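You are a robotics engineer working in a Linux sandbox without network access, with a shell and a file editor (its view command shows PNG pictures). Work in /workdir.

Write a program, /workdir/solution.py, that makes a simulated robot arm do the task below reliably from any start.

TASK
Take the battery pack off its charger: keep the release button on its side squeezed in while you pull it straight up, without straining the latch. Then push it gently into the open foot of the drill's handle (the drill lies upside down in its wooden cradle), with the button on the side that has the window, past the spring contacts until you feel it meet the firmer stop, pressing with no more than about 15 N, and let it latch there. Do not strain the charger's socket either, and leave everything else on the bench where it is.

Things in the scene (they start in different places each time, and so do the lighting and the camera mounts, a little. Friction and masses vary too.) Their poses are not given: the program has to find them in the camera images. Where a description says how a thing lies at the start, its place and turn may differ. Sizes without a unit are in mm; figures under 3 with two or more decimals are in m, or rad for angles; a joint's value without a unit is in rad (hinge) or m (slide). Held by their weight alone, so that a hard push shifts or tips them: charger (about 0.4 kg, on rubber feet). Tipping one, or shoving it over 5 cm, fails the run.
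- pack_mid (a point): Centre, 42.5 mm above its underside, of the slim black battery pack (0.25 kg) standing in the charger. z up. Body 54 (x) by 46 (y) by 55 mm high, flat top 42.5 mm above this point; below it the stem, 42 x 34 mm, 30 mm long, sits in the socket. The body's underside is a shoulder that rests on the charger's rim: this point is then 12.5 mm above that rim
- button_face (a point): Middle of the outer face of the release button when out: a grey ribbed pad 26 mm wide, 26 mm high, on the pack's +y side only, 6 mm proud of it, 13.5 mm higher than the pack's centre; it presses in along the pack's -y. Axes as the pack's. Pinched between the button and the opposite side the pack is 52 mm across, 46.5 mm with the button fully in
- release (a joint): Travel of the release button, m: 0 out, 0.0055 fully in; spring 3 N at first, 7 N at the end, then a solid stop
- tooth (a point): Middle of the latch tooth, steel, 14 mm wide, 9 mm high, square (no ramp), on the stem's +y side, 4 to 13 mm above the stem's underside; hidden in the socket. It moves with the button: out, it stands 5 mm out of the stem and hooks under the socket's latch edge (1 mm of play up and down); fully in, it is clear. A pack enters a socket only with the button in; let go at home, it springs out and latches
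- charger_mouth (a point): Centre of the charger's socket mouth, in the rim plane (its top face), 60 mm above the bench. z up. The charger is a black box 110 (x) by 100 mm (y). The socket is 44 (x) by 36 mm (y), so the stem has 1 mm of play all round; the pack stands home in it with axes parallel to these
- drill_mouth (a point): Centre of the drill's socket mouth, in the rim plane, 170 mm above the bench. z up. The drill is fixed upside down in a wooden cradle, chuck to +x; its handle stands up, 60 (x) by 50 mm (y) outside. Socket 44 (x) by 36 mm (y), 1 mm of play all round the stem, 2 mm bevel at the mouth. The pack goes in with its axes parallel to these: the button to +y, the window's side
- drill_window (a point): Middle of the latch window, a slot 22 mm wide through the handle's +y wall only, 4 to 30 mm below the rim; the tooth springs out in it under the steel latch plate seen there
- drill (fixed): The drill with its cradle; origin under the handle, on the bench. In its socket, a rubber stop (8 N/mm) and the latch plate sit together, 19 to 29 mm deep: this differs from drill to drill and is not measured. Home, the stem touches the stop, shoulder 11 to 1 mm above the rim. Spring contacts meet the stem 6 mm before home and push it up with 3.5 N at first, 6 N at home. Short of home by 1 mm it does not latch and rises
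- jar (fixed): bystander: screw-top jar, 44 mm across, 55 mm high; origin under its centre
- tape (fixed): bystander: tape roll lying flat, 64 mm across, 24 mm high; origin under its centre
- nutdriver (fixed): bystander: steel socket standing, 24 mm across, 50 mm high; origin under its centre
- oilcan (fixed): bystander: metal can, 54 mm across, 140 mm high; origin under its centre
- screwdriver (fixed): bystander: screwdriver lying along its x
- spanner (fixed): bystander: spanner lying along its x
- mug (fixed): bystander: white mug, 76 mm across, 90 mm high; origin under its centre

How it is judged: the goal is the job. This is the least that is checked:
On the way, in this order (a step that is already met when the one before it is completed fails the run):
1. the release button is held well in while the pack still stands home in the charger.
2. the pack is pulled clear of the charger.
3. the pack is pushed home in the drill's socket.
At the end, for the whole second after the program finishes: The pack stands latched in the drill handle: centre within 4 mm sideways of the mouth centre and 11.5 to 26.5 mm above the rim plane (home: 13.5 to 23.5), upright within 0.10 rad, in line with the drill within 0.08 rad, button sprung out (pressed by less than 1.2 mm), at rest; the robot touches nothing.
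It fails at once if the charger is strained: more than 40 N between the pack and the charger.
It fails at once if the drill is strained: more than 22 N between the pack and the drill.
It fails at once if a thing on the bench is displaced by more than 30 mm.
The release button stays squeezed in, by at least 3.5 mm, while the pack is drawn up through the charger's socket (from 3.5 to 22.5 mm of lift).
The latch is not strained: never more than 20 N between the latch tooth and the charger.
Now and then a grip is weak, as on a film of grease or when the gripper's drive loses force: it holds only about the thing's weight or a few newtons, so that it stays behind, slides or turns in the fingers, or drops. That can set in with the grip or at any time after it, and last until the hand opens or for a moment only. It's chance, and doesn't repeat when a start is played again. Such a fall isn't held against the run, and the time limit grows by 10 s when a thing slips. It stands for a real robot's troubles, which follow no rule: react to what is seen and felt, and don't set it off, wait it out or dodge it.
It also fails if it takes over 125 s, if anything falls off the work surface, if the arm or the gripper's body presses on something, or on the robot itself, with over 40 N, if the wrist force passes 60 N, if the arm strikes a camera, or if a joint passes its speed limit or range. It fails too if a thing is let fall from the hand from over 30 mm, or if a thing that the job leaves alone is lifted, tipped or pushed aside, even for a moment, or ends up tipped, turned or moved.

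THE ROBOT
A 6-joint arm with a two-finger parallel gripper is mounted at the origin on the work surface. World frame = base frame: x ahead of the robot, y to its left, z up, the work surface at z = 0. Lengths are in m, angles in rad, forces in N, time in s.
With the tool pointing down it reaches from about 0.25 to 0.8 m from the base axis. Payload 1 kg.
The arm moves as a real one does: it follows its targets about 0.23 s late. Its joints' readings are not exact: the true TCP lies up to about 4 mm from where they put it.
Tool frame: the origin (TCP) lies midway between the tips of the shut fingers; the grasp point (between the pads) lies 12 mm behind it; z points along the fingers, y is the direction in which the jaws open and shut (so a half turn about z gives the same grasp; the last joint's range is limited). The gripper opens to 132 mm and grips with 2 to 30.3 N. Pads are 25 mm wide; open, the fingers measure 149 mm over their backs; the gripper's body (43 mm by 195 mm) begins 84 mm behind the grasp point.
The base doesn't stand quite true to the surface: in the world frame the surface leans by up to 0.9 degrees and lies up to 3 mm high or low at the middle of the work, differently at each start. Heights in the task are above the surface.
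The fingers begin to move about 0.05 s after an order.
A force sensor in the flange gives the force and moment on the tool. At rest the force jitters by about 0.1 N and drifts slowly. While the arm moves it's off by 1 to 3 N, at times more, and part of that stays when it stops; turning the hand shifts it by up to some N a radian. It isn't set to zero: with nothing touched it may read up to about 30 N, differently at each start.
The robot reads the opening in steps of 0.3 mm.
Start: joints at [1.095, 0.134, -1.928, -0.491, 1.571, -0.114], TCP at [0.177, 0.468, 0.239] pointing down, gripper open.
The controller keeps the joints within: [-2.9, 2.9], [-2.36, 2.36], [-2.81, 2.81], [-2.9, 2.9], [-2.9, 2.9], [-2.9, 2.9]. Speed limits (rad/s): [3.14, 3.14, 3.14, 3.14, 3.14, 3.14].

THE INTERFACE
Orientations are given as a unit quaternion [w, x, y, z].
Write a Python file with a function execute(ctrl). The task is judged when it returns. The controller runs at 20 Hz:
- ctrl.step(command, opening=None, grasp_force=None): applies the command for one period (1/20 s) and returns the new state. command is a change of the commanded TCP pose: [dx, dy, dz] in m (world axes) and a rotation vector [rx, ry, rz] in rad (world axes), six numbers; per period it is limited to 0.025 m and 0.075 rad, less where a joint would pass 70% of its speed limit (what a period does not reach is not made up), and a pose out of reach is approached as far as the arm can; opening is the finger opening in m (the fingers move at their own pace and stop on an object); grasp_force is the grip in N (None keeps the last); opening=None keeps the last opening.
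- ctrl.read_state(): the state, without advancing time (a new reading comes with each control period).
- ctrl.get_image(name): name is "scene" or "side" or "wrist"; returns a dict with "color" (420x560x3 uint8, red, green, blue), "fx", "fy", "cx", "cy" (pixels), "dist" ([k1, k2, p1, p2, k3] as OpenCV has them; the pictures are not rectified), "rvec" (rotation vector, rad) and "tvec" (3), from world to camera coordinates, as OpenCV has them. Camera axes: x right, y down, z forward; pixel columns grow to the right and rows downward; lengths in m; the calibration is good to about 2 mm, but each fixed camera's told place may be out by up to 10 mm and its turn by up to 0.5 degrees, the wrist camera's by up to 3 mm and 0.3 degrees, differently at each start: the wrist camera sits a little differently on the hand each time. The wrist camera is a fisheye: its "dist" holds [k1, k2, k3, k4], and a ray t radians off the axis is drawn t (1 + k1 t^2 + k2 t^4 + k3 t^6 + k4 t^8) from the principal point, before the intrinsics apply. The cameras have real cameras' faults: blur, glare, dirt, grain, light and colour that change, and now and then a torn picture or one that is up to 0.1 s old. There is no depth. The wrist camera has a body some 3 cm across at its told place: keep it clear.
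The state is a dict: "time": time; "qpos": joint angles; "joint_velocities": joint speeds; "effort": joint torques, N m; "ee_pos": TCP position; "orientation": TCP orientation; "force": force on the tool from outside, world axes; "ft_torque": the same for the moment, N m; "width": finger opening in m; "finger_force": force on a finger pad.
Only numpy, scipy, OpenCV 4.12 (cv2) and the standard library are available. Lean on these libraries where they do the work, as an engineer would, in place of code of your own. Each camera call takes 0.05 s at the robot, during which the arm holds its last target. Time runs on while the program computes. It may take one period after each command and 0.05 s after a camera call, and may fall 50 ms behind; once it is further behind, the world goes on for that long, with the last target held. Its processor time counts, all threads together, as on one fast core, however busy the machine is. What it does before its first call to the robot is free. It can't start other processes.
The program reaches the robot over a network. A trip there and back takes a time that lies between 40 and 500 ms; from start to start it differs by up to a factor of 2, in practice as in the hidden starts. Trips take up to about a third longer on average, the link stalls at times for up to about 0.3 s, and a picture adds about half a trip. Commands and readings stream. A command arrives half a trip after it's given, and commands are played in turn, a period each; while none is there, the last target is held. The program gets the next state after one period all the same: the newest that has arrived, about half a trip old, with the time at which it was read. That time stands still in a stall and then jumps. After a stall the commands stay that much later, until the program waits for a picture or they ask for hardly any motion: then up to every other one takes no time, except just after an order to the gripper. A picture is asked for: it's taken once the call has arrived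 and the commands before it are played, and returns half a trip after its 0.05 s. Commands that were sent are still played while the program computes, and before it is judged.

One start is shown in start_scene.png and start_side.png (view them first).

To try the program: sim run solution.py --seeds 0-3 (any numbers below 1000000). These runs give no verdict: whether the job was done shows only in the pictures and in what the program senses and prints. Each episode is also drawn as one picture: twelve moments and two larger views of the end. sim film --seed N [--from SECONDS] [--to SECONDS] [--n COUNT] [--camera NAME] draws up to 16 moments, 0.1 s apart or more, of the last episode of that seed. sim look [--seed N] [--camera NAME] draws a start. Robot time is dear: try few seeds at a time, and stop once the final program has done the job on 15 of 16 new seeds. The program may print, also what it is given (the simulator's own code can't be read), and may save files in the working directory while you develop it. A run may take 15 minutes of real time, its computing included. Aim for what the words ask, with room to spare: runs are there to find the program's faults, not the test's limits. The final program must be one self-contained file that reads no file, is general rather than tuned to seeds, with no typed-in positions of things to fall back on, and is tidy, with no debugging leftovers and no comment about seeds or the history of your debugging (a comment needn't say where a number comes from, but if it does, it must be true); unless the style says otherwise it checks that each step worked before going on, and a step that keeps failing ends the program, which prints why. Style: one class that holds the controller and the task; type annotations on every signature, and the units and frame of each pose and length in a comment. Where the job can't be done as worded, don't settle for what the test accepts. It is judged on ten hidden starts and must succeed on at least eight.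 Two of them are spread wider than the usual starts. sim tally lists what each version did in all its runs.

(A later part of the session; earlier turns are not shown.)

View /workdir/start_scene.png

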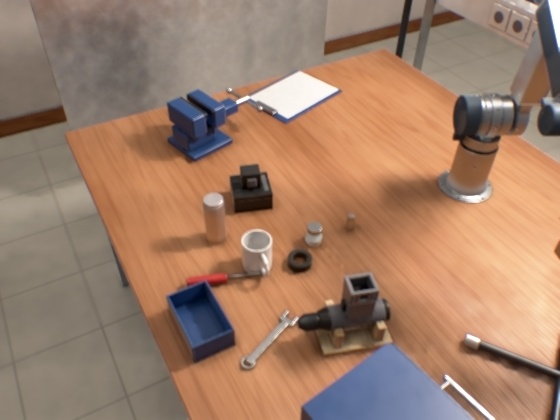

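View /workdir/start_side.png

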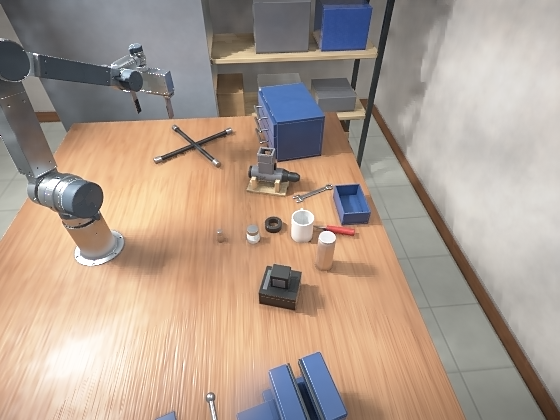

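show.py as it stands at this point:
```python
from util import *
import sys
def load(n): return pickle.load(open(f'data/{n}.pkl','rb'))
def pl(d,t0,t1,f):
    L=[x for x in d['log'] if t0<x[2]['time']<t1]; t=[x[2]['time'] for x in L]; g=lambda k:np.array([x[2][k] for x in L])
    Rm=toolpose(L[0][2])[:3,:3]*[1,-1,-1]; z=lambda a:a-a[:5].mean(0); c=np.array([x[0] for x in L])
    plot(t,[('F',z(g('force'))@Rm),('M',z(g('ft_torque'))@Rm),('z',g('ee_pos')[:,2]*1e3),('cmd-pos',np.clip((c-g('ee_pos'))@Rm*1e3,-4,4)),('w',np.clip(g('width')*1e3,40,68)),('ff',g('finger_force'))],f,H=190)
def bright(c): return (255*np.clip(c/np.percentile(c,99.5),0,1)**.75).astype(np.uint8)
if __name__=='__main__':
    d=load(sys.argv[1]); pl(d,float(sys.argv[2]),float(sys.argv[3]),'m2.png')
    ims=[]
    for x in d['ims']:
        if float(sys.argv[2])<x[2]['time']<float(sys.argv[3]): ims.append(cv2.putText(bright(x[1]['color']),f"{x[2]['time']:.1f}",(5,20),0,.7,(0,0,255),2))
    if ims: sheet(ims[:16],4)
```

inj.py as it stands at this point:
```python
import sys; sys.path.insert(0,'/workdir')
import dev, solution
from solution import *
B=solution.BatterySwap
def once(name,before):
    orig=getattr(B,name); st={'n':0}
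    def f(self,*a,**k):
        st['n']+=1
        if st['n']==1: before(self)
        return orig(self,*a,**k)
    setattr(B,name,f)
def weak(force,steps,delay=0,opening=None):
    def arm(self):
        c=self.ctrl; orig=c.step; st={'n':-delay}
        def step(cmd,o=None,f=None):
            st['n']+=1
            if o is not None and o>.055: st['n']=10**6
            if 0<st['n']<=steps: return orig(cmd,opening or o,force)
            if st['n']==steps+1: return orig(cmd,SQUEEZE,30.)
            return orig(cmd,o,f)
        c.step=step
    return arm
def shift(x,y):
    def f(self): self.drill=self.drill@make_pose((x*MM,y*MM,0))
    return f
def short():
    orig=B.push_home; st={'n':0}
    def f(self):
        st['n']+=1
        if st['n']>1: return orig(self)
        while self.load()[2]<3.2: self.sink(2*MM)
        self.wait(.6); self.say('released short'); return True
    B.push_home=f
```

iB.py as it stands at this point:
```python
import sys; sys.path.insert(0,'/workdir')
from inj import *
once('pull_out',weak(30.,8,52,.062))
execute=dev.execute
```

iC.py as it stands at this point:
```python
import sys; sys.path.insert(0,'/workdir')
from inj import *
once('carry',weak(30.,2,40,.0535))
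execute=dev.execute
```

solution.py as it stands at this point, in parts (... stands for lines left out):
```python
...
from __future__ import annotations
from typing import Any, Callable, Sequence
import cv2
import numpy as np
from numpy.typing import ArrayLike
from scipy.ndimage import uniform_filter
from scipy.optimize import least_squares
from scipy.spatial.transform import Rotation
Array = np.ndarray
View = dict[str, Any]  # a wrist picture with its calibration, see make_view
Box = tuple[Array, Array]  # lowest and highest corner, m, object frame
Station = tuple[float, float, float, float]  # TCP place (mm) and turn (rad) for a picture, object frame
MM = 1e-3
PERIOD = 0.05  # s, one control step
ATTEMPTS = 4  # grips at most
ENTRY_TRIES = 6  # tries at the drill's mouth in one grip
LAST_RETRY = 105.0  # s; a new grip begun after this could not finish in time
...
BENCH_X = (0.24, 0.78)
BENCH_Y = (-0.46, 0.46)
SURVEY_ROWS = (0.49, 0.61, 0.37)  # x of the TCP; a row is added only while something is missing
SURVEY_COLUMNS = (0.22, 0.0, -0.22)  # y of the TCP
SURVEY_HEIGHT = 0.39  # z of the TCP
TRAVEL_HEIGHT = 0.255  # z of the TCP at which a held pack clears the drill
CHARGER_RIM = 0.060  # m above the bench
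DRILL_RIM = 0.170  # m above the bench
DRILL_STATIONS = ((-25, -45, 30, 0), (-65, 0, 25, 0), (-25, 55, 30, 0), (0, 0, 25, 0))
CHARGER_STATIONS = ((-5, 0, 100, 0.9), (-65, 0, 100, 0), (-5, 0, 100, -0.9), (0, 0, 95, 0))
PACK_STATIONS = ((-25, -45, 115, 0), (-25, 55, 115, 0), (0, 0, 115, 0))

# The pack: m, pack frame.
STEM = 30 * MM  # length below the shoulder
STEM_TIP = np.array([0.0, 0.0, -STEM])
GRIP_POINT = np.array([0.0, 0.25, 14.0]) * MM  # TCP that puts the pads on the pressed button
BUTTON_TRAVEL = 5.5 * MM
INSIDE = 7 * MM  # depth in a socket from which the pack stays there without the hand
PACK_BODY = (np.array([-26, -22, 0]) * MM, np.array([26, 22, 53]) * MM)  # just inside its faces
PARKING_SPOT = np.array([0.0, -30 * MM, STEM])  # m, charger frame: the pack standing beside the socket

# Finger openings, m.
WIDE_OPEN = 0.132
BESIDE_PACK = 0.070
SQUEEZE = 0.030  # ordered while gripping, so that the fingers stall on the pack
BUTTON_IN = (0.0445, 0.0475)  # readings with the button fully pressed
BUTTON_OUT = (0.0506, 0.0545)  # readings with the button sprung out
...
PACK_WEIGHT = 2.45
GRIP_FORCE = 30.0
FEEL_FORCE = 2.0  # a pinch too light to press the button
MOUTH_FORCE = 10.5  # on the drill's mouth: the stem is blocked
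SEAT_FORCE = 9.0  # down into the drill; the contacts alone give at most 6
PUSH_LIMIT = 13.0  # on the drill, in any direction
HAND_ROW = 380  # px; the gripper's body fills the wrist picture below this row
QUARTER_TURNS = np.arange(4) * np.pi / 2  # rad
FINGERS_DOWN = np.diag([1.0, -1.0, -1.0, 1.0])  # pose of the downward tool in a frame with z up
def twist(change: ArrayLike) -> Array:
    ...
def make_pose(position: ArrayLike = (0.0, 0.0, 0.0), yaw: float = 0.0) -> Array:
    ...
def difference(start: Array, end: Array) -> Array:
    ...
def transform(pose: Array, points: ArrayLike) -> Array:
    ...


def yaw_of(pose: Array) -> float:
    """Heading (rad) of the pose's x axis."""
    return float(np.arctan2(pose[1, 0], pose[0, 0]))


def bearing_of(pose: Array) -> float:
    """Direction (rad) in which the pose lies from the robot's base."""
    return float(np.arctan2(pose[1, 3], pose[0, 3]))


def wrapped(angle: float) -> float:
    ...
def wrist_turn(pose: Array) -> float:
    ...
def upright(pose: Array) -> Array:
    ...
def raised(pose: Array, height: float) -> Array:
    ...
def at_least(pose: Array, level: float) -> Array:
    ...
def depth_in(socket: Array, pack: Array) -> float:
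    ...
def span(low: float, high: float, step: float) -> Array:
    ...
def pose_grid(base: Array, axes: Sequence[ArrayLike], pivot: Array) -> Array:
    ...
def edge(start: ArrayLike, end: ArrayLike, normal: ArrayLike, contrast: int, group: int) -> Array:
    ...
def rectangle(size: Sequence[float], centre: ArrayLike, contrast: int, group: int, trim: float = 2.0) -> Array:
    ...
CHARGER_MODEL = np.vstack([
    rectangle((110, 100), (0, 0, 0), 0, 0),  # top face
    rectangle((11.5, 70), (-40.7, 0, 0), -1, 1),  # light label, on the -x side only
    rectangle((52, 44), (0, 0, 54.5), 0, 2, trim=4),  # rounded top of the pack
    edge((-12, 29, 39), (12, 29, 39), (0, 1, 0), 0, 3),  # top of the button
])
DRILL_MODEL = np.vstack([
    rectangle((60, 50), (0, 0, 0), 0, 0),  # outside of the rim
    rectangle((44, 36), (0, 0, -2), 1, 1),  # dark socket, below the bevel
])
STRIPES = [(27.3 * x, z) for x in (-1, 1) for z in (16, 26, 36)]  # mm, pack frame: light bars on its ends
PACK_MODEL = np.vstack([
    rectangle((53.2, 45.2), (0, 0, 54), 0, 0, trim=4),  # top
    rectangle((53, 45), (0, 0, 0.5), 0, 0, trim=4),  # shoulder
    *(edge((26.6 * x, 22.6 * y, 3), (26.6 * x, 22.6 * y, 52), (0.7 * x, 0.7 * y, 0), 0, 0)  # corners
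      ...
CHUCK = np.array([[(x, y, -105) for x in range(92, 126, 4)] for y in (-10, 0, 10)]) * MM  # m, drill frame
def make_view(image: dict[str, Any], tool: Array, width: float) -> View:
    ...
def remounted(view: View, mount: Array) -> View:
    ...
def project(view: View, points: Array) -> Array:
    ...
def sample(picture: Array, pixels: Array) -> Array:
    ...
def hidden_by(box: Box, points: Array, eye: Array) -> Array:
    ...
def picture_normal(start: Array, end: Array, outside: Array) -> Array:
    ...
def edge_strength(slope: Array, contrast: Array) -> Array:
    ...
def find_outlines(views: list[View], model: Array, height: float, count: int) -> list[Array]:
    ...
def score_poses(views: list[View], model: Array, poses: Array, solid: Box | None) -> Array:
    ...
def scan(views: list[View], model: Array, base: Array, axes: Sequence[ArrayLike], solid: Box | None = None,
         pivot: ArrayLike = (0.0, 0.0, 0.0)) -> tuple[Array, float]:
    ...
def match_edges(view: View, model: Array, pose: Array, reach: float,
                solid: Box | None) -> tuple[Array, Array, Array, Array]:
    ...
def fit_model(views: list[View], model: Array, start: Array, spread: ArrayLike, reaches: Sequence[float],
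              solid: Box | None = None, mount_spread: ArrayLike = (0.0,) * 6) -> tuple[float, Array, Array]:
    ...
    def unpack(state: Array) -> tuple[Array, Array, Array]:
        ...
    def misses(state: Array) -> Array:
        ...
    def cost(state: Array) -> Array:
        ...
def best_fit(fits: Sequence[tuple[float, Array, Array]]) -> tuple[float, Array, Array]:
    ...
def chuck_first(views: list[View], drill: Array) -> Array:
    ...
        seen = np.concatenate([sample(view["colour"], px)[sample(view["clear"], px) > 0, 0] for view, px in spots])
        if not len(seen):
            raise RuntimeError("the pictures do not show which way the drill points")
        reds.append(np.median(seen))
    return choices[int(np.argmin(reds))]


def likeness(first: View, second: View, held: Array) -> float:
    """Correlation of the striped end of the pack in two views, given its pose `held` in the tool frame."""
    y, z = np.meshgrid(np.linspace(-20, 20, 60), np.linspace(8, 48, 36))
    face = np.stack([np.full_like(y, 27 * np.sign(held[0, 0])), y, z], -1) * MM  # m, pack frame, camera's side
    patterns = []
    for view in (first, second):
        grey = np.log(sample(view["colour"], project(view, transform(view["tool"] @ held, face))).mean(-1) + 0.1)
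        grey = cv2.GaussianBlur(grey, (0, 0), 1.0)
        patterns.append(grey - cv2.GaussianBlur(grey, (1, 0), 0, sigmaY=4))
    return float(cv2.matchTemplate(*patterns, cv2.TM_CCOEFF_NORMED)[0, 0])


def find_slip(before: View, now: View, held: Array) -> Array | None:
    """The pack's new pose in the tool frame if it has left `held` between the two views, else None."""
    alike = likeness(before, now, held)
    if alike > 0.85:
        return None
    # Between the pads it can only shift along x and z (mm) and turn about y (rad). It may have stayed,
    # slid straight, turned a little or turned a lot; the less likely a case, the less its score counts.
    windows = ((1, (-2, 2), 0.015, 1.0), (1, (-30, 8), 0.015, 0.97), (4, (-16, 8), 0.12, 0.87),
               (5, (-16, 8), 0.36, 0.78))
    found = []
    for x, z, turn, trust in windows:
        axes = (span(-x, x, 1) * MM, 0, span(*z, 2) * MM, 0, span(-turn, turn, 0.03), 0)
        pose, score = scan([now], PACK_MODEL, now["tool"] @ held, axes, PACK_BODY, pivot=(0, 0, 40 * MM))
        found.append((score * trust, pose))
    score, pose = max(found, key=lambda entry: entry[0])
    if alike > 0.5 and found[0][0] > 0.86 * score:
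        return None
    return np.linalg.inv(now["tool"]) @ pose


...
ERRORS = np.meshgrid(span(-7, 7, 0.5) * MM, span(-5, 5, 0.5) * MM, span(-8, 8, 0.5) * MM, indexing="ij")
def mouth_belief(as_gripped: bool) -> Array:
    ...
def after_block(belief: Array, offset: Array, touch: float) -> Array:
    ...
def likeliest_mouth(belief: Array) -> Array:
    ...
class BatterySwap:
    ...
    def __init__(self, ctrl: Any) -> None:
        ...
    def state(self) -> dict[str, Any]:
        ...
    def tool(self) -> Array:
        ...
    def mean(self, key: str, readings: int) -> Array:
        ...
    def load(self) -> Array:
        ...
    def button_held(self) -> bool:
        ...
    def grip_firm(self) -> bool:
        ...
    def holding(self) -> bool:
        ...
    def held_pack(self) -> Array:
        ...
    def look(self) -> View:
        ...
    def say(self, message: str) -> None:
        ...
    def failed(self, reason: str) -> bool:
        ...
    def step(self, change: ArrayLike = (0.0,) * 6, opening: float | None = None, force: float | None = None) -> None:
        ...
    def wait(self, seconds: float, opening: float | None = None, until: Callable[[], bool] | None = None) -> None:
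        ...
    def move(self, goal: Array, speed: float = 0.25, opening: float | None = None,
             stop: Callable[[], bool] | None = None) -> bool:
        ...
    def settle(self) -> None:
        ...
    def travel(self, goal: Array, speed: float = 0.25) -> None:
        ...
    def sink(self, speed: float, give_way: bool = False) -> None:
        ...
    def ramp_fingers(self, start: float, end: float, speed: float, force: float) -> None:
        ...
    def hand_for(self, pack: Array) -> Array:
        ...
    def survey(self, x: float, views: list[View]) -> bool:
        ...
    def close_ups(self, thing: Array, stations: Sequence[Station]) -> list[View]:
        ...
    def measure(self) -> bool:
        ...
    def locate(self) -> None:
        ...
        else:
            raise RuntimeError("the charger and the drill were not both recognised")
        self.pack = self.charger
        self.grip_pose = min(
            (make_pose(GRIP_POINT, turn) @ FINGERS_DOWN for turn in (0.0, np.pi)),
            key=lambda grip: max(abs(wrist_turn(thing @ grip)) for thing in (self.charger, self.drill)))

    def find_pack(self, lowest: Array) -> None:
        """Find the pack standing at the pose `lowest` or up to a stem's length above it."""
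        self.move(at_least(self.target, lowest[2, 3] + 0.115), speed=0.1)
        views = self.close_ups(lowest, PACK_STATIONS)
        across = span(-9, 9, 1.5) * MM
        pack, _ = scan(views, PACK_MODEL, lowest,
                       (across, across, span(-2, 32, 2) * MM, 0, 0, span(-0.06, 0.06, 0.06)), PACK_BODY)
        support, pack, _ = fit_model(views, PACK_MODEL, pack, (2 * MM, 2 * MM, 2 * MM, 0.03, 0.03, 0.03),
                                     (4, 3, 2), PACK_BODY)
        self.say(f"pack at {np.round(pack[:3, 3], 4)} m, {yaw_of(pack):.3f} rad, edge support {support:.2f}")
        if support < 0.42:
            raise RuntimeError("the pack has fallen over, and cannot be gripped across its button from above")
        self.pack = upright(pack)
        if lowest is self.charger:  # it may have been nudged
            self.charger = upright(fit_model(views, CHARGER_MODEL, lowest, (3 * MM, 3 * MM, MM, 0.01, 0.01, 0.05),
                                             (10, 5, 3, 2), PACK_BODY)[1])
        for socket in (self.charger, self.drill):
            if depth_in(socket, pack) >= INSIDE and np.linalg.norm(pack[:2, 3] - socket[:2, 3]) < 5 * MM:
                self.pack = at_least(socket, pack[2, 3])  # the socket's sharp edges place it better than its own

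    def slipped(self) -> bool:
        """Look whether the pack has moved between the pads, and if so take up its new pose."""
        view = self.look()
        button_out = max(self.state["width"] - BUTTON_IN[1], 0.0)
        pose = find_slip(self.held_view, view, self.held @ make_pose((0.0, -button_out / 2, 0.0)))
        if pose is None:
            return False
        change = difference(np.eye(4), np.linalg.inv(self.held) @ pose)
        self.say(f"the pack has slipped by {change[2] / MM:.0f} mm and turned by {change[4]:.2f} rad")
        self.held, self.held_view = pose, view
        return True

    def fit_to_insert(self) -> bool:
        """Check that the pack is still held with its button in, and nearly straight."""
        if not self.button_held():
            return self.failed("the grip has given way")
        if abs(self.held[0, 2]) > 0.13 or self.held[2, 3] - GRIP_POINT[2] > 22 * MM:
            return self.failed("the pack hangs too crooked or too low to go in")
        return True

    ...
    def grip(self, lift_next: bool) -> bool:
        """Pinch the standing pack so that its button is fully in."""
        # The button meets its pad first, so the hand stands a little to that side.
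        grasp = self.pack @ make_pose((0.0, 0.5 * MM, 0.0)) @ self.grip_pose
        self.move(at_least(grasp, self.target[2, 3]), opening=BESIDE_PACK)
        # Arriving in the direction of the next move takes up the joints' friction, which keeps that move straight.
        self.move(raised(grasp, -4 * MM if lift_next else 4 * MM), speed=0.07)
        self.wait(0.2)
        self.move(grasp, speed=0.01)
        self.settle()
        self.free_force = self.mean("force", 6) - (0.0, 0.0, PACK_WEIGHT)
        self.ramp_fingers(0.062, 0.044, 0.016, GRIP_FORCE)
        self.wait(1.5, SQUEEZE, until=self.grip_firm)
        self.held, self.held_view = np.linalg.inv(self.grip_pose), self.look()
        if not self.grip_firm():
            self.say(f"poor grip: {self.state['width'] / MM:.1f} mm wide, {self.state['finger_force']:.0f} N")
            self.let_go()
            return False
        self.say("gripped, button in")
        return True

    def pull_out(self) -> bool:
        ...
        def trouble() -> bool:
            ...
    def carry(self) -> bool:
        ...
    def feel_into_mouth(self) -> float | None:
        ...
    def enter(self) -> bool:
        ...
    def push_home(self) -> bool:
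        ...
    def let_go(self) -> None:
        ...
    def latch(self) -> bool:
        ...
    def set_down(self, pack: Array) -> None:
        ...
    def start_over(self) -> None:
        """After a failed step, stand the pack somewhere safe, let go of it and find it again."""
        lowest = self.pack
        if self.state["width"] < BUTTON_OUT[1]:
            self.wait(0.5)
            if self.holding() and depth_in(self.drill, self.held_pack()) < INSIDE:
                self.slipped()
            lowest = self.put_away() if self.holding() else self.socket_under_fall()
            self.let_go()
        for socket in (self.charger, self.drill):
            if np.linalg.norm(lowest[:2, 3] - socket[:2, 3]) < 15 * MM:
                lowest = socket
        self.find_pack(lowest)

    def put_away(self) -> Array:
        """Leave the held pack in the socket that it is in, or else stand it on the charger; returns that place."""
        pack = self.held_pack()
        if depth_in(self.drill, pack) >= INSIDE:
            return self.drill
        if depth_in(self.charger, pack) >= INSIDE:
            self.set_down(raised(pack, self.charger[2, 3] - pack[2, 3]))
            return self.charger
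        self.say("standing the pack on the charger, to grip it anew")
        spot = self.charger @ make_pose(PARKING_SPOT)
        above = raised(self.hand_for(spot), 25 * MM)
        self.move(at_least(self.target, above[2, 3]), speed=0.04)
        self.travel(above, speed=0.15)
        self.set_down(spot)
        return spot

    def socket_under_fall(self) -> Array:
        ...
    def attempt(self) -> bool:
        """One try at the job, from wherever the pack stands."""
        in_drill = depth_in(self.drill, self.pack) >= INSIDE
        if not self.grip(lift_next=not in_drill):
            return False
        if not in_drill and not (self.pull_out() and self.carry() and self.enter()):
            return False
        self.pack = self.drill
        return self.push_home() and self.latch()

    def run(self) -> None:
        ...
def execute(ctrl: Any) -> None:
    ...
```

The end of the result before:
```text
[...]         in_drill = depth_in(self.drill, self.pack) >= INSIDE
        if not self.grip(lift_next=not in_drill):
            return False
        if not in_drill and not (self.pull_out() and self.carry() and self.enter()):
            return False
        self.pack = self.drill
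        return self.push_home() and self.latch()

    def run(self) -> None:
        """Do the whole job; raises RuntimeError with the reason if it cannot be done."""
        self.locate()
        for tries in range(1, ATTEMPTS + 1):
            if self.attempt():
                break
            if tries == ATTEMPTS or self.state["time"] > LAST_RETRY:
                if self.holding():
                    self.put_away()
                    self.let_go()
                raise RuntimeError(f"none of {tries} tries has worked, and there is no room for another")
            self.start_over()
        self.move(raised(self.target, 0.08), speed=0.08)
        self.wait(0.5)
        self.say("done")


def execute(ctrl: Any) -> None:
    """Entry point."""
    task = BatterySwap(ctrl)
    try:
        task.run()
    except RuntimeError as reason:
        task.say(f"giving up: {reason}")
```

```bash
cd /workdir; wc -l solution.py; python3 -c "
from show import *
d=load('r20023_24647'); pl(d,33,42,'m2.png');a=load('r20023_24648')
sheet([bright(x[1]['color']) for x in d['ims'][-3:]+a['ims'][-4:-1]],3)"
```

View /workdir/m.png

View /workdir/m2.png

```text
958 solution.py
```

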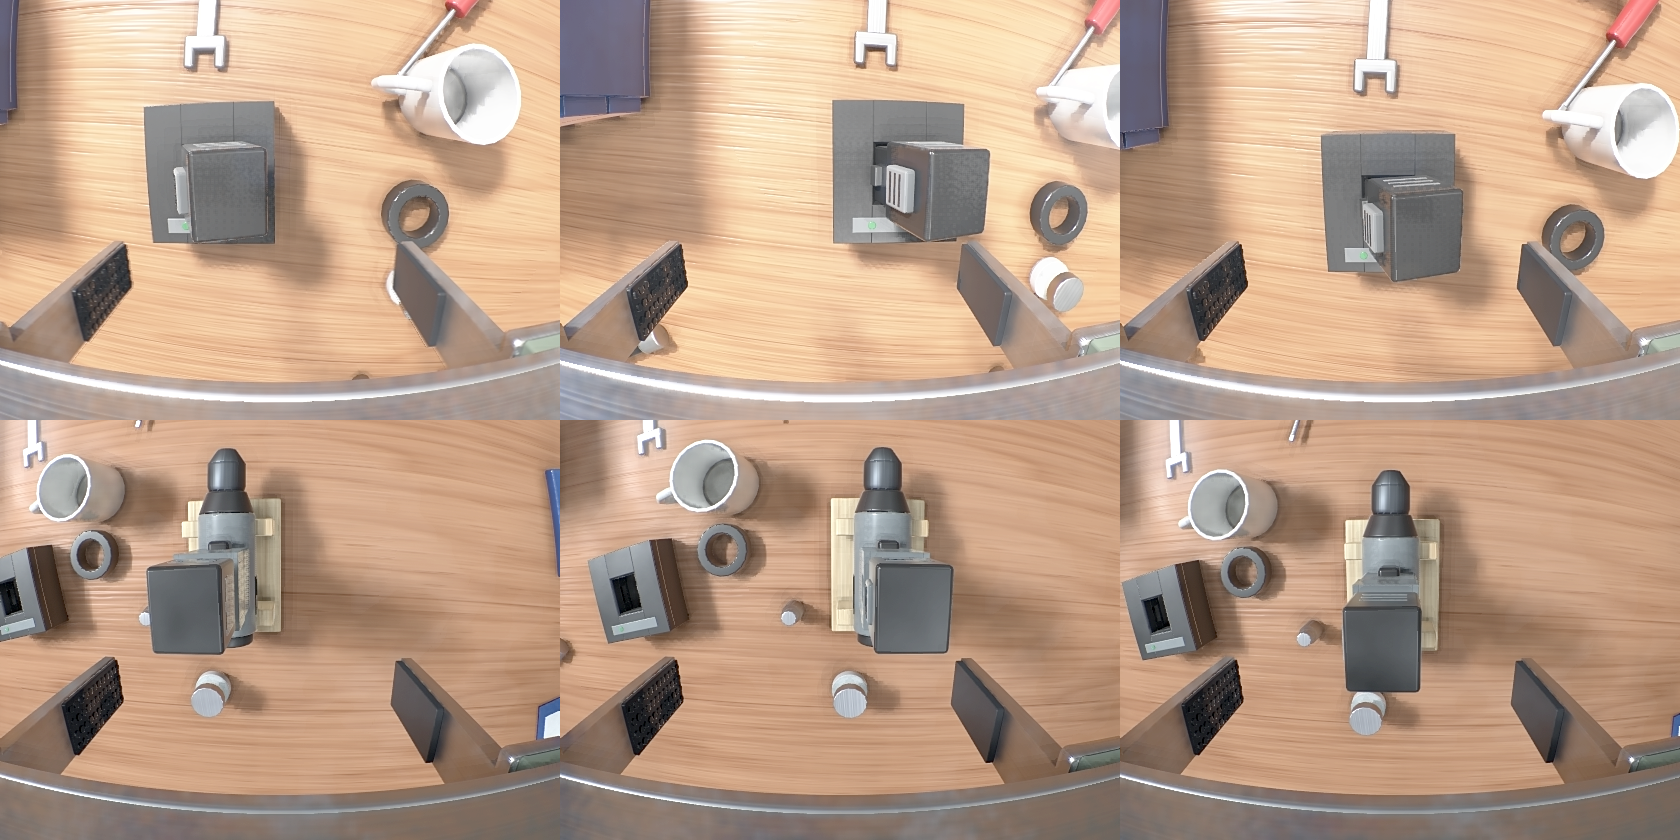

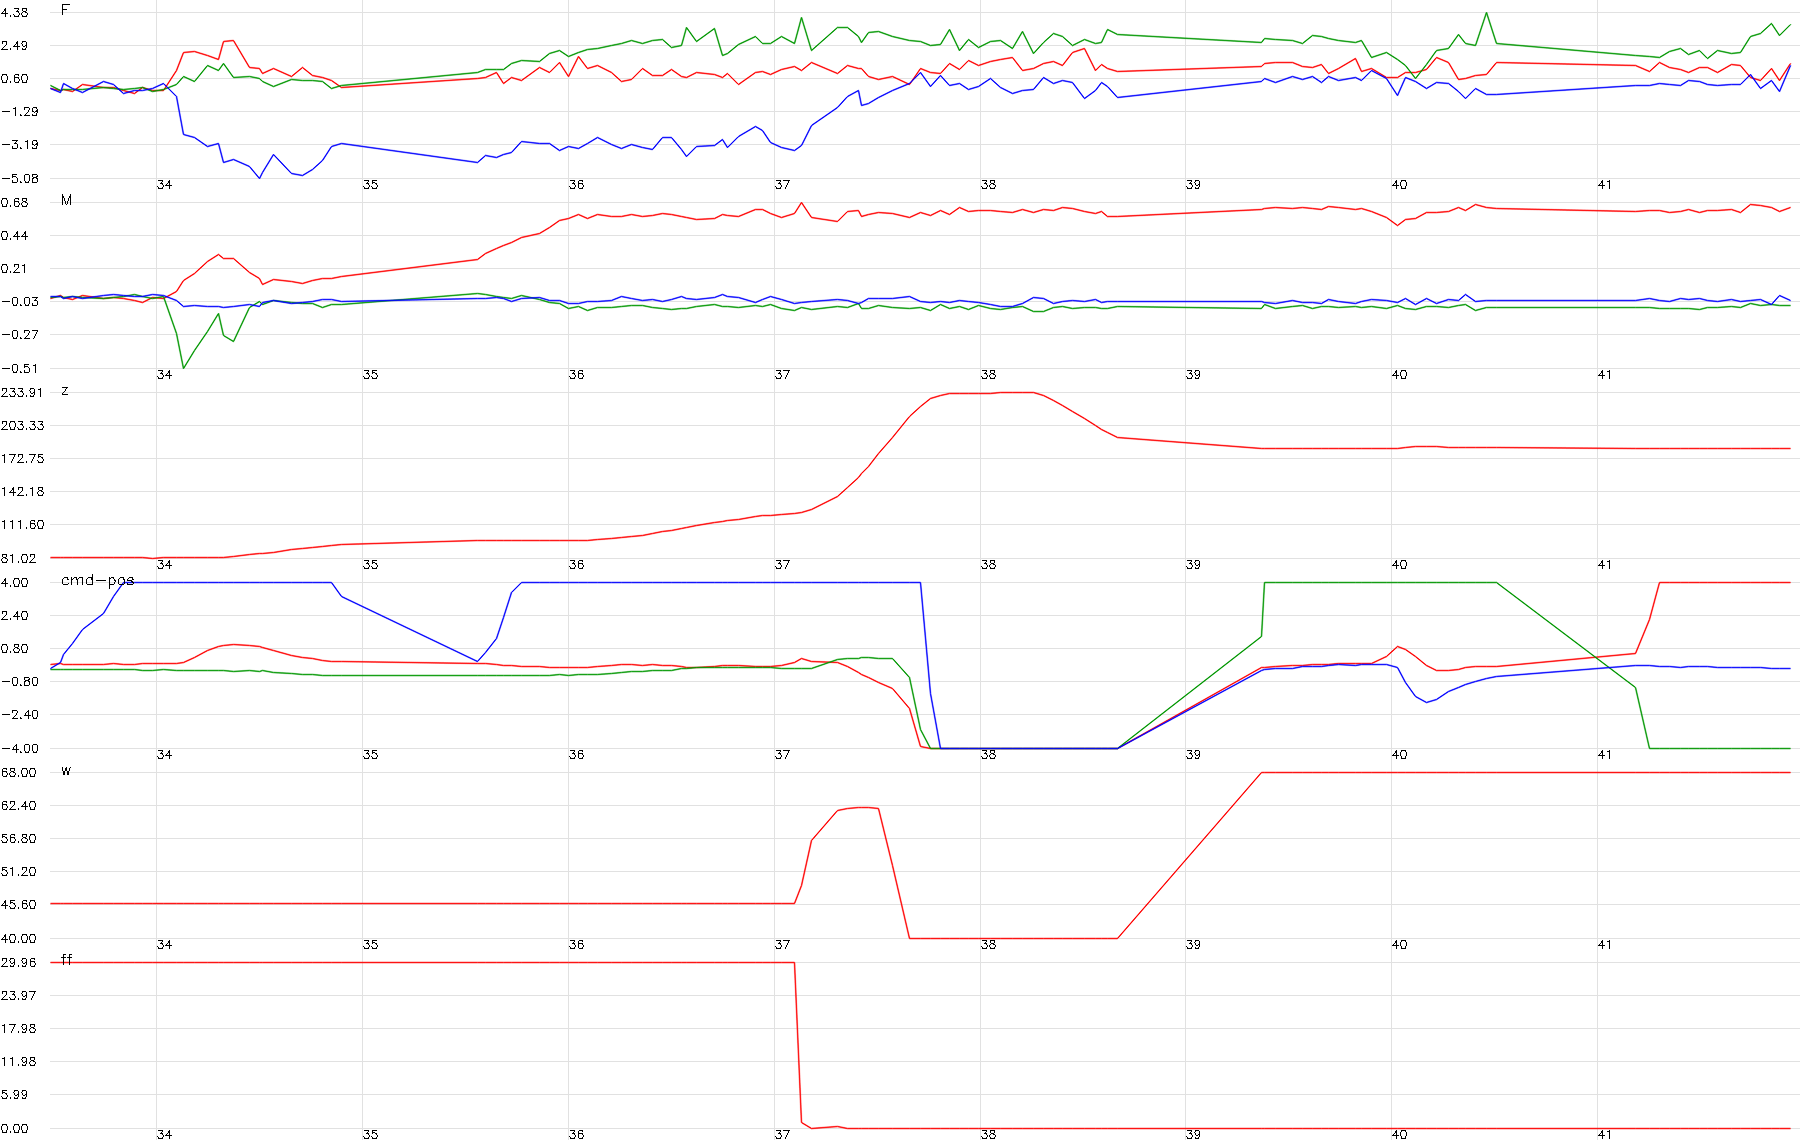

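```bash
cd /workdir; python3 - <<'E'
s=open('solution.py').read()
def rep(a,b):
    global s
    assert s.count(a)==1,a
    s=s.replace(a,b)
a=s.index('    def find_pack'); b=s.index('    def slipped')
s=s[:a]+'''    def find_pack(self, lowest: Array) -> None:
        """Find the pack again, at the pose `lowest` or up to a stem's length above it."""
        self.move(at_least(self.target, lowest[2, 3] + 0.115), speed=0.1)
        views = self.close_ups(lowest, PACK_STATIONS)
        support, pack = find_standing_pack(views, lowest)
        self.say(f"pack at {np.round(pack[:3, 3], 4)} m, leaning {lean_of(pack):.2f} rad, edge support {support:.2f}")
        if support < 0.42:
            raise RuntimeError("the pack has fallen over, and this program cannot stand it up again")
        if lowest is self.charger:  # it may have been nudged
            self.charger = upright(fit_model(views, CHARGER_MODEL, lowest, (3 * MM, 3 * MM, MM, 0.01, 0.01, 0.05),
                                             (10, 5, 3, 2), PACK_BODY)[1])
        self.pack = pack if lean_of(pack) > MAX_LEAN else upright(pack)
        for socket in (self.charger, self.drill):
            if stands_in(socket, self.pack):
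                self.pack = at_least(socket, pack[2, 3])  # the socket's sharp edges place it better than its own

'''+s[b:]
rep('''def likeness(''','''def find_standing_pack(views: list[View], lowest: Array) -> tuple[float, Array]:
    """Edge support and pose of a pack that stands at or above the pose `lowest`, or leans there on its tooth."""
    wide, narrow = span(-9, 9, 1.5) * MM, span(-4.5, 4.5, 1.5) * MM
    standing = (wide, wide, span(-2, 32, 2) * MM, 0, 0, span(-0.06, 0.06, 0.06))
    leaning = (narrow, narrow, span(-4, 2, 2) * MM, span(0.08, 0.5, 0.03), span(-0.05, 0.05, 0.05), 0)
    starts = (scan(views, PACK_MODEL, lowest, standing, PACK_BODY)[0],
              scan(views, PACK_MODEL, raised(lowest, -TOOTH[2]), leaning, PACK_BODY, pivot=TOOTH)[0])
    spread = (2 * MM, 2 * MM, 2 * MM, 0.03, 0.03, 0.03)
    return best_fit([fit_model(views, PACK_MODEL, start, spread, (4, 3, 2), PACK_BODY) for start in starts])[:2]


def likeness(''')
rep('''def span(''','''def stands_in(socket: Array, pack: Array) -> bool:
    """Whether the pack is upright with its tooth inside the socket."""
    return depth_in(socket, pack) >= INSIDE and lean_of(pack) <= MAX_LEAN


def span(''')
rep('''def bearing_of(''','''def lean_of(pose: Array) -> float:
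    """Angle (rad) of the pose's z axis from the vertical."""
    return float(np.arccos(np.clip(pose[2, 2], -1.0, 1.0)))


def bearing_of(''')
rep("BUTTON_TRAVEL = ","TOOTH = np.array([0.0, 19.0, -26.0]) * MM  # underside of the latch tooth\nBUTTON_TRAVEL = ")
rep("INSIDE = 7 * MM","MAX_LEAN = 0.13  # rad; up to this it counts as straight\nINSIDE = 7 * MM")
rep("abs(self.held[0, 2]) > 0.13","abs(self.held[0, 2]) > MAX_LEAN")
rep("in_drill = depth_in(self.drill, self.pack) >= INSIDE","in_drill = stands_in(self.drill, self.pack)")
rep('''        grasp = self.pack @ make_pose((0.0, 0.5 * MM, 0.0)) @ self.grip_pose
        self.move(at_least(grasp, self.target[2, 3]), opening=BESIDE_PACK)
''','''        grasp = self.pack @ make_pose((0.0, 0.5 * MM, 0.0)) @ self.grip_pose
        self.move(grasp @ make_pose((0.0, 0.0, -0.081)), opening=BESIDE_PACK)  # backed off along the fingers
''')
rep("self.set_down(raised(pack, self.charger[2, 3] - pack[2, 3]))","self.set_down(raised(pack, self.pack[2, 3] - pack[2, 3]))")
rep('''        lowest = self.pack
        if self.state["width"] < BUTTON_OUT[1]:
            self.wait(0.5)
''','''        lowest = upright(self.pack)
        self.wait(0.5)
        if self.state["width"] < BUTTON_OUT[1]:
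''')
rep("lowest[:2, 3] - socket[:2, 3]) < 15 * MM","lowest[:2, 3] - socket[:2, 3]) < 20 * MM")
open('solution.py','w').write(s)
E
cat > t18.py <<'E'
from show import *
from solution import *
import glob,time
for f in sorted(glob.glob('data/r19*')+glob.glob('data/r20*')):
    d=load(f[5:-4])
    for t,m in d['msg']:
        if m.startswith('pack at'):
            X=[x for x in d['ims'] if x[2]['time']<=t][-3:]; V=[remounted(make_view(x[1],toolpose(x[2]),x[2]['width']),d['mount']) for x in X]
            low=upright(raised(V[-1]['tool']@FINGERS_DOWN,-.115)); t0=time.process_time(); s,p=find_standing_pack(V,low)
            print(f,m[-4:],round(s,2),*fmt(np.linalg.inv(low)@p),round(time.process_time()-t0,2))
E
python3 t18.py;  w(){ printf "import sys; sys.path.insert(0,'/workdir')\nfrom inj import *\n$2\nexecute=dev.execute\n" > $1.py; }
w iC "once('pull_out',weak(30.,8,16,.062))"
(sim run iB.py --seeds 49 >b.txt & sim run iC.py --seeds 50 >c.txt; wait); cat b.txt c.txt
```

```text
data/r19452_1014.pkl 0.54 0.54 [-2.5 -1.   6.9] [-0.36  0.43  0.74] 3.45
data/r19452_1015.pkl 0.57 0.57 [ 0.3 -1.2 -0.3] [-0.58 -0.39  1.  ] 3.28
data/r19583_7156.pkl 0.52 0.52 [-2.9 -1.6 -2.2] [0.28 2.76 0.47] 3.33
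data/r19583_7160.pkl 0.64 0.65 [ 0.4 -2.1 -0.5] [-0.12 -0.7  -0.52] 3.27
data/r19583_7161.pkl 0.43 0.44 [ 7.6 -2.4 -2.5] [-1.33  0.54  0.04] 3.32
data/r19583_7161.pkl 0.56 0.56 [ 0.3 -1.4 18.7] [ 0.35 -0.8   0.26] 3.21
data/r19787_14855.pkl 0.49 0.5 [-2.2 -2.3 -2.6] [0.5  1.09 0.79] 3.38
data/r19787_14856.pkl 0.49 0.53 [-0.2 -2.6 -1.7] [-0.21  0.28 -0.39] 3.22
data/r19787_14859.pkl 0.63 0.63 [ 2.8 -2.1 -0.9] [ 0.78 -0.28 -0.09] 3.3
data/r20023_24647.pkl 0.38 0.61 [-0.4 -7.9 17.2] [ 0.31 -0.43 18.34] 3.21
data/r20023_24648.pkl 0.54 0.51 [-5.  -1.2  7.6] [-0.26  3.89 -0.32] 3.32
seed 49: ran (116.62 s, 8.87 s of it while the program computed)
  peaks (forces smoothed over 0.04 s; joint_speed as a share of its limit): {'wrist_N': 8.43, 'joint_speed': 0.4}
  printed:
    r20181_27781
       6.5 s  survey: edge support 0.57 for the drill, 0.61 for the charger
      26.3 s  charger at [0.6091 0.1932 0.0668] m, 0.130 rad, edge support 0.88
      26.3 s  drill at [ 0.6292 -0.3012  0.1715] m, 0.501 rad, edge support 0.75
      33.4 s  poor grip: 46.1 mm wide, 21 N
      42.5 s  pack at [0.6095 0.1912 0.0691] m, leaning 0.02 rad, edge support 0.57
      52.6 s  gripped, button in
      55.8 s  pulled clear
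      56.8 s  the grip has given way
      67.0 s  pack at [0.6101 0.1859 0.0854] m, leaning 0.32 rad, edge support 0.60
      77.0 s  gripped, button in
      80.1 s  pulled clear
      96.7 s  stem in the socket
     106.2 s  at the stop, 22.9 mm deep, pressing with 10.4 N
     113.3 s  latched: the pack is 52.0 mm across its button
     114.9 s  done
seed 49 drawn, picture: /workdir/pics/film_41_49.png
1 run
seed 50: ran (119.32 s, 5.57 s of it while the program computed)
  peaks (forces smoothed over 0.04 s; joint_speed as a share of its limit): {'wrist_N': 11.31, 'joint_speed': 0.39}
  printed:
    r20181_27778
       6.1 s  survey: edge support 0.78 for the drill, 0.73 for the charger
      24.2 s  charger at [0.6239 0.2208 0.0647] m, 0.478 rad, edge support 0.83
      24.2 s  drill at [ 0.4219 -0.2146  0.172 ] m, 0.061 rad, edge support 0.73
      31.2 s  gripped, button in
      33.1 s  the pack has slipped by -9 mm and turned by 0.00 rad
      48.4 s  pack at [0.625  0.2201 0.0665] m, leaning 0.03 rad, edge support 0.52
      58.0 s  gripped, button in
      61.2 s  pulled clear
      65.6 s  the pack has slipped by -5 mm and turned by 0.02 rad
      82.3 s  blocked 4.8 mm deep, [0. 0.] mm off the centre
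      93.9 s  stem in the socket
     108.5 s  at the stop, 29.9 mm deep, pressing with 11.7 N
     116.2 s  latched: the pack is 52.0 mm across its button
     117.8 s  done
seed 50 drawn, picture: /workdir/pics/film_40_50.png
1 run
```

```bash
cd /workdir; cat > t19.py <<'E'
from show import *
from solution import *
import glob
held=np.linalg.inv(make_pose(GRIP_POINT)@FINGERS_DOWN)
for f in sorted(glob.glob('data/r*')):
    if '14855' in f: continue
    d=load(f[5:-4]); X=[x for x in d['ims'][11:]]; ref=None; o=[]
    for x in X:
        if x[2]['width']>.047: ref=None; continue
        v=remounted(make_view(x[1],toolpose(x[2]),x[2]['width']),d['mount'])
        if ref is None: ref=v; continue
        a=likeness(ref,v,held)
        if a<.85:
            r=[scan([v], PACK_MODEL, v["tool"] @ held, (span(-xx, xx, 1) * MM, 0, span(*z, 2) * MM, 0, span(-t, t, 0.03), 0), PACK_BODY, pivot=(0, 0, 40 * MM))[1]*k for xx,z,t,k in ((1, (-2, 2), 0.015, 1.0), (1, (-30, 8), 0.015, 0.97), (4, (-16, 8), 0.12, 0.87),(5, (-16, 8), 0.36, 0.78))]
            o.append((round(x[2]['time']),round(a,2),round(r[0]/max(r),2)))
    print(f[5:-4],o)
d=load('r20181_27778'); sheet([cv2.resize(bright(x[1]['color'])[180:400,160:380],None,fx=2.5,fy=2.5) for x in d['ims'][-4:]],4)
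E
python3 t19.py
```

View /workdir/m.png

```text
r18266_10670 [(41, 0.81, 1.0)]
r18266_10672 [(54, 0.83, 1.0)]
r18266_10673 []
r18267_10676 [(41, 0.78, 1.0), (59, 0.81, 1.0)]
r18506_17358 [(35, -0.42, 1.0), (41, 0.73, 0.79), (47, -0.19, 0.66), (51, 0.45, 0.84), (57, 0.0, 0.79), (62, -0.13, 0.89), (68, -0.06, 0.7), (73, -0.64, 1.0)]
r18506_17359 [(34, -0.43, 1.0), (40, 0.68, 0.69), (45, -0.17, 0.58), (50, 0.25, 0.87), (55, 0.32, 0.59), (60, 0.01, 0.81), (65, 0.41, 0.62), (70, -0.79, 1.0)]
r18556_20556 []
r18556_20557 []
r18556_20560 []
r18556_20563 [(40, 0.69, 1.0), (58, 0.59, 1.0)]
r18590_23861 []
r18596_24544 [(43, 0.84, 1.0), (62, 0.81, 1.0)]
r18598_24635 []
r18598_24638 [(41, 0.7, 1.0), (60, 0.72, 1.0)]
r19452_1010 [(40, 0.76, 1.0)]
r19452_1013 [(41, 0.84, 1.0)]
r19452_1014 []
r19452_1015 [(35, -0.63, 0.72), (36, -0.64, 0.72)]
r19583_7156 [(41, 0.64, 1.0), (49, 0.73, 1.0), (51, 0.83, 1.0), (61, 0.8, 1.0), (63, 0.79, 1.0), (71, 0.61, 1.0), (73, 0.53, 1.0), (82, 0.64, 1.0), (84, 0.59, 1.0), (93, 0.6, 1.0), (95, 0.56, 1.0), (96, 0.58, 1.0)]
r19583_7160 []
r19583_7161 [(38, -0.08, 0.96), (39, -0.07, 0.87), (72, 0.79, 1.0), (86, 0.78, 1.0)]
r19583_7165 [(43, 0.61, 1.0), (50, -0.64, 0.96), (51, -0.59, 0.88), (63, -0.79, 0.95), (65, -0.73, 0.93), (77, -0.76, 0.94), (79, -0.31, 0.88)]
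r19787_14854 [(40, -0.28, 0.91)]
r19787_14856 [(41, 0.65, 1.0), (57, 0.81, 1.0), (64, 0.81, 1.0), (72, 0.82, 1.0), (79, 0.78, 1.0), (81, 0.8, 1.0), (114, 0.77, 1.0)]
r19787_14859 [(76, 0.59, 1.0)]
r19924_21777 []
r19924_21780 [(41, 0.73, 1.0), (60, 0.73, 1.0), (68, 0.82, 1.0)]
r20023_24647 []
r20023_24648 []
r20181_27778 [(33, -0.45, 0.94), (34, -0.54, 0.88), (60, 0.66, 1.0), (66, 0.43, 0.99), (83, 0.61, 0.97)]
r20181_27781 [(85, 0.8, 1.0)]
```

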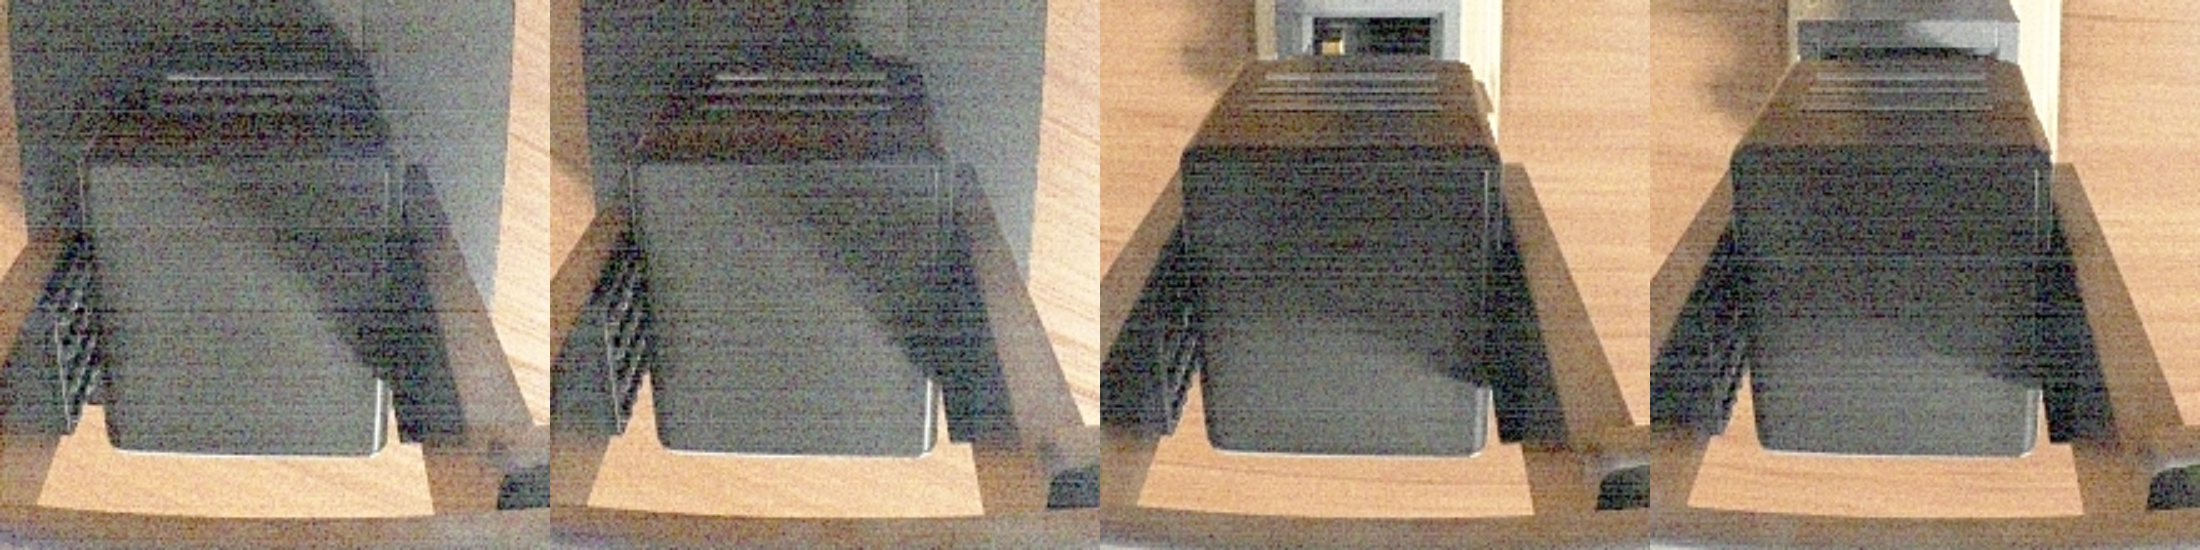

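```bash
cd /workdir; python3 - <<'E'
s=open('solution.py').read()
def rep(a,b):
    global s
    assert s.count(a)==1,a
    s=s.replace(a,b)
a=s.index('def likeness('); b=s.index('def find_slip')
s=s[:a]+'''def likeness(first: View, second: View, held: Array) -> float:
    """How well the pack agrees in two views, given its pose `held` in the tool frame.

    This is the better of two correlations: of the stripes on its near end and of the far edge of its top.
    """
    near = np.sign(held[0, 0])  # the camera is on the tool's +x side
    y, along = np.meshgrid(np.linspace(-18, 18, 54), np.linspace(-1, 1, 36))
    patches = ((np.full_like(y, 27 * near), y, 28 + 20 * along),  # mm, pack frame
               (near * (5 * along - 27), y, np.full_like(y, 54)))
    correlations = []
    for patch in patches:
        patterns = []
        for view in (first, second):
            pixels = project(view, transform(view["tool"] @ held, np.stack(patch, -1) * MM))
            grey = cv2.GaussianBlur(np.log(sample(view["colour"], pixels).mean(-1) + 0.1), (0, 0), 1.0)
            patterns.append(grey - cv2.GaussianBlur(grey, (1, 0), 0, sigmaY=4))
        correlations.append(float(cv2.matchTemplate(*patterns, cv2.TM_CCOEFF_NORMED)[0, 0]))
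    return max(correlations)


'''+s[b:]
rep("if alike > 0.5 and found[0][0] > 0.86 * score","if alike > 0.35 and found[0][0] > 0.92 * score")
rep('''span(0.08, 0.5, 0.03), span(-0.05, 0.05, 0.05), 0)''','''span(0.08, 0.5, 0.03), 0, 0)''')
open('solution.py','w').write(s)
E
sed -i 's/if a<.85:/if a<.85 or "18506" in f:/' t19.py; python3 t19.py; python3 t18.py | tail -4
```

```text
r18266_10670 [(41, 0.81, 1.0)]
r18266_10672 []
r18266_10673 []
r18267_10676 []
r18506_17358 [(35, 0.15, 1.0), (41, 0.74, 0.79), (47, -0.05, 0.66), (51, 0.45, 0.84), (57, 0.01, 0.79), (62, -0.1, 0.89), (68, 0.53, 0.7), (73, -0.02, 1.0)]
r18506_17359 [(34, -0.15, 1.0), (40, 0.68, 0.69), (45, 0.04, 0.58), (50, 0.25, 0.87), (55, 0.34, 0.59), (60, 0.06, 0.81), (65, 0.59, 0.62), (70, 0.02, 1.0)]
r18556_20556 []
r18556_20557 []
r18556_20560 []
r18556_20563 [(40, 0.7, 1.0), (58, 0.6, 1.0)]
r18590_23861 []
r18596_24544 [(43, 0.85, 1.0), (62, 0.82, 1.0)]
r18598_24635 []
r18598_24638 []
r19452_1010 [(40, 0.76, 1.0)]
r19452_1013 []
r19452_1014 []
r19452_1015 [(35, 0.06, 0.72), (36, 0.05, 0.72)]
r19583_7156 [(41, 0.64, 1.0), (51, 0.83, 1.0), (63, 0.79, 1.0), (73, 0.53, 1.0), (84, 0.59, 1.0), (95, 0.56, 1.0)]
r19583_7160 []
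r19583_7161 [(38, -0.08, 0.96), (39, -0.08, 0.87)]
r19583_7165 [(43, 0.61, 1.0), (50, 0.07, 0.96), (51, -0.03, 0.88), (63, 0.07, 0.95), (65, 0.04, 0.93), (77, 0.06, 0.94), (79, -0.02, 0.88)]
r19787_14854 [(40, 0.07, 0.91)]
r19787_14856 [(41, 0.65, 1.0), (114, 0.77, 1.0)]
r19787_14859 [(76, 0.59, 1.0)]
r19924_21777 []
r19924_21780 [(41, 0.73, 1.0)]
r20023_24647 []
r20023_24648 []
r20181_27778 [(33, 0.1, 0.94), (34, 0.18, 0.88)]
r20181_27781 []
data/r20023_24648.pkl 0.54 0.51 [-5.  -1.2  7.6] [-0.26  3.89 -0.32] 1.6
data/r20181_27778.pkl 0.52 0.53 [ 0.9 -1.7  0.7] [-0.13 -2.23 -0.43] 1.61
data/r20181_27781.pkl 0.57 0.57 [ 0.2 -2.2  2.2] [ 0.31  0.05 -1.01] 1.62
data/r20181_27781.pkl 0.60 0.6 [-0.1 -7.7 18.7] [ 0.37 -0.42 18.13] 1.63
```

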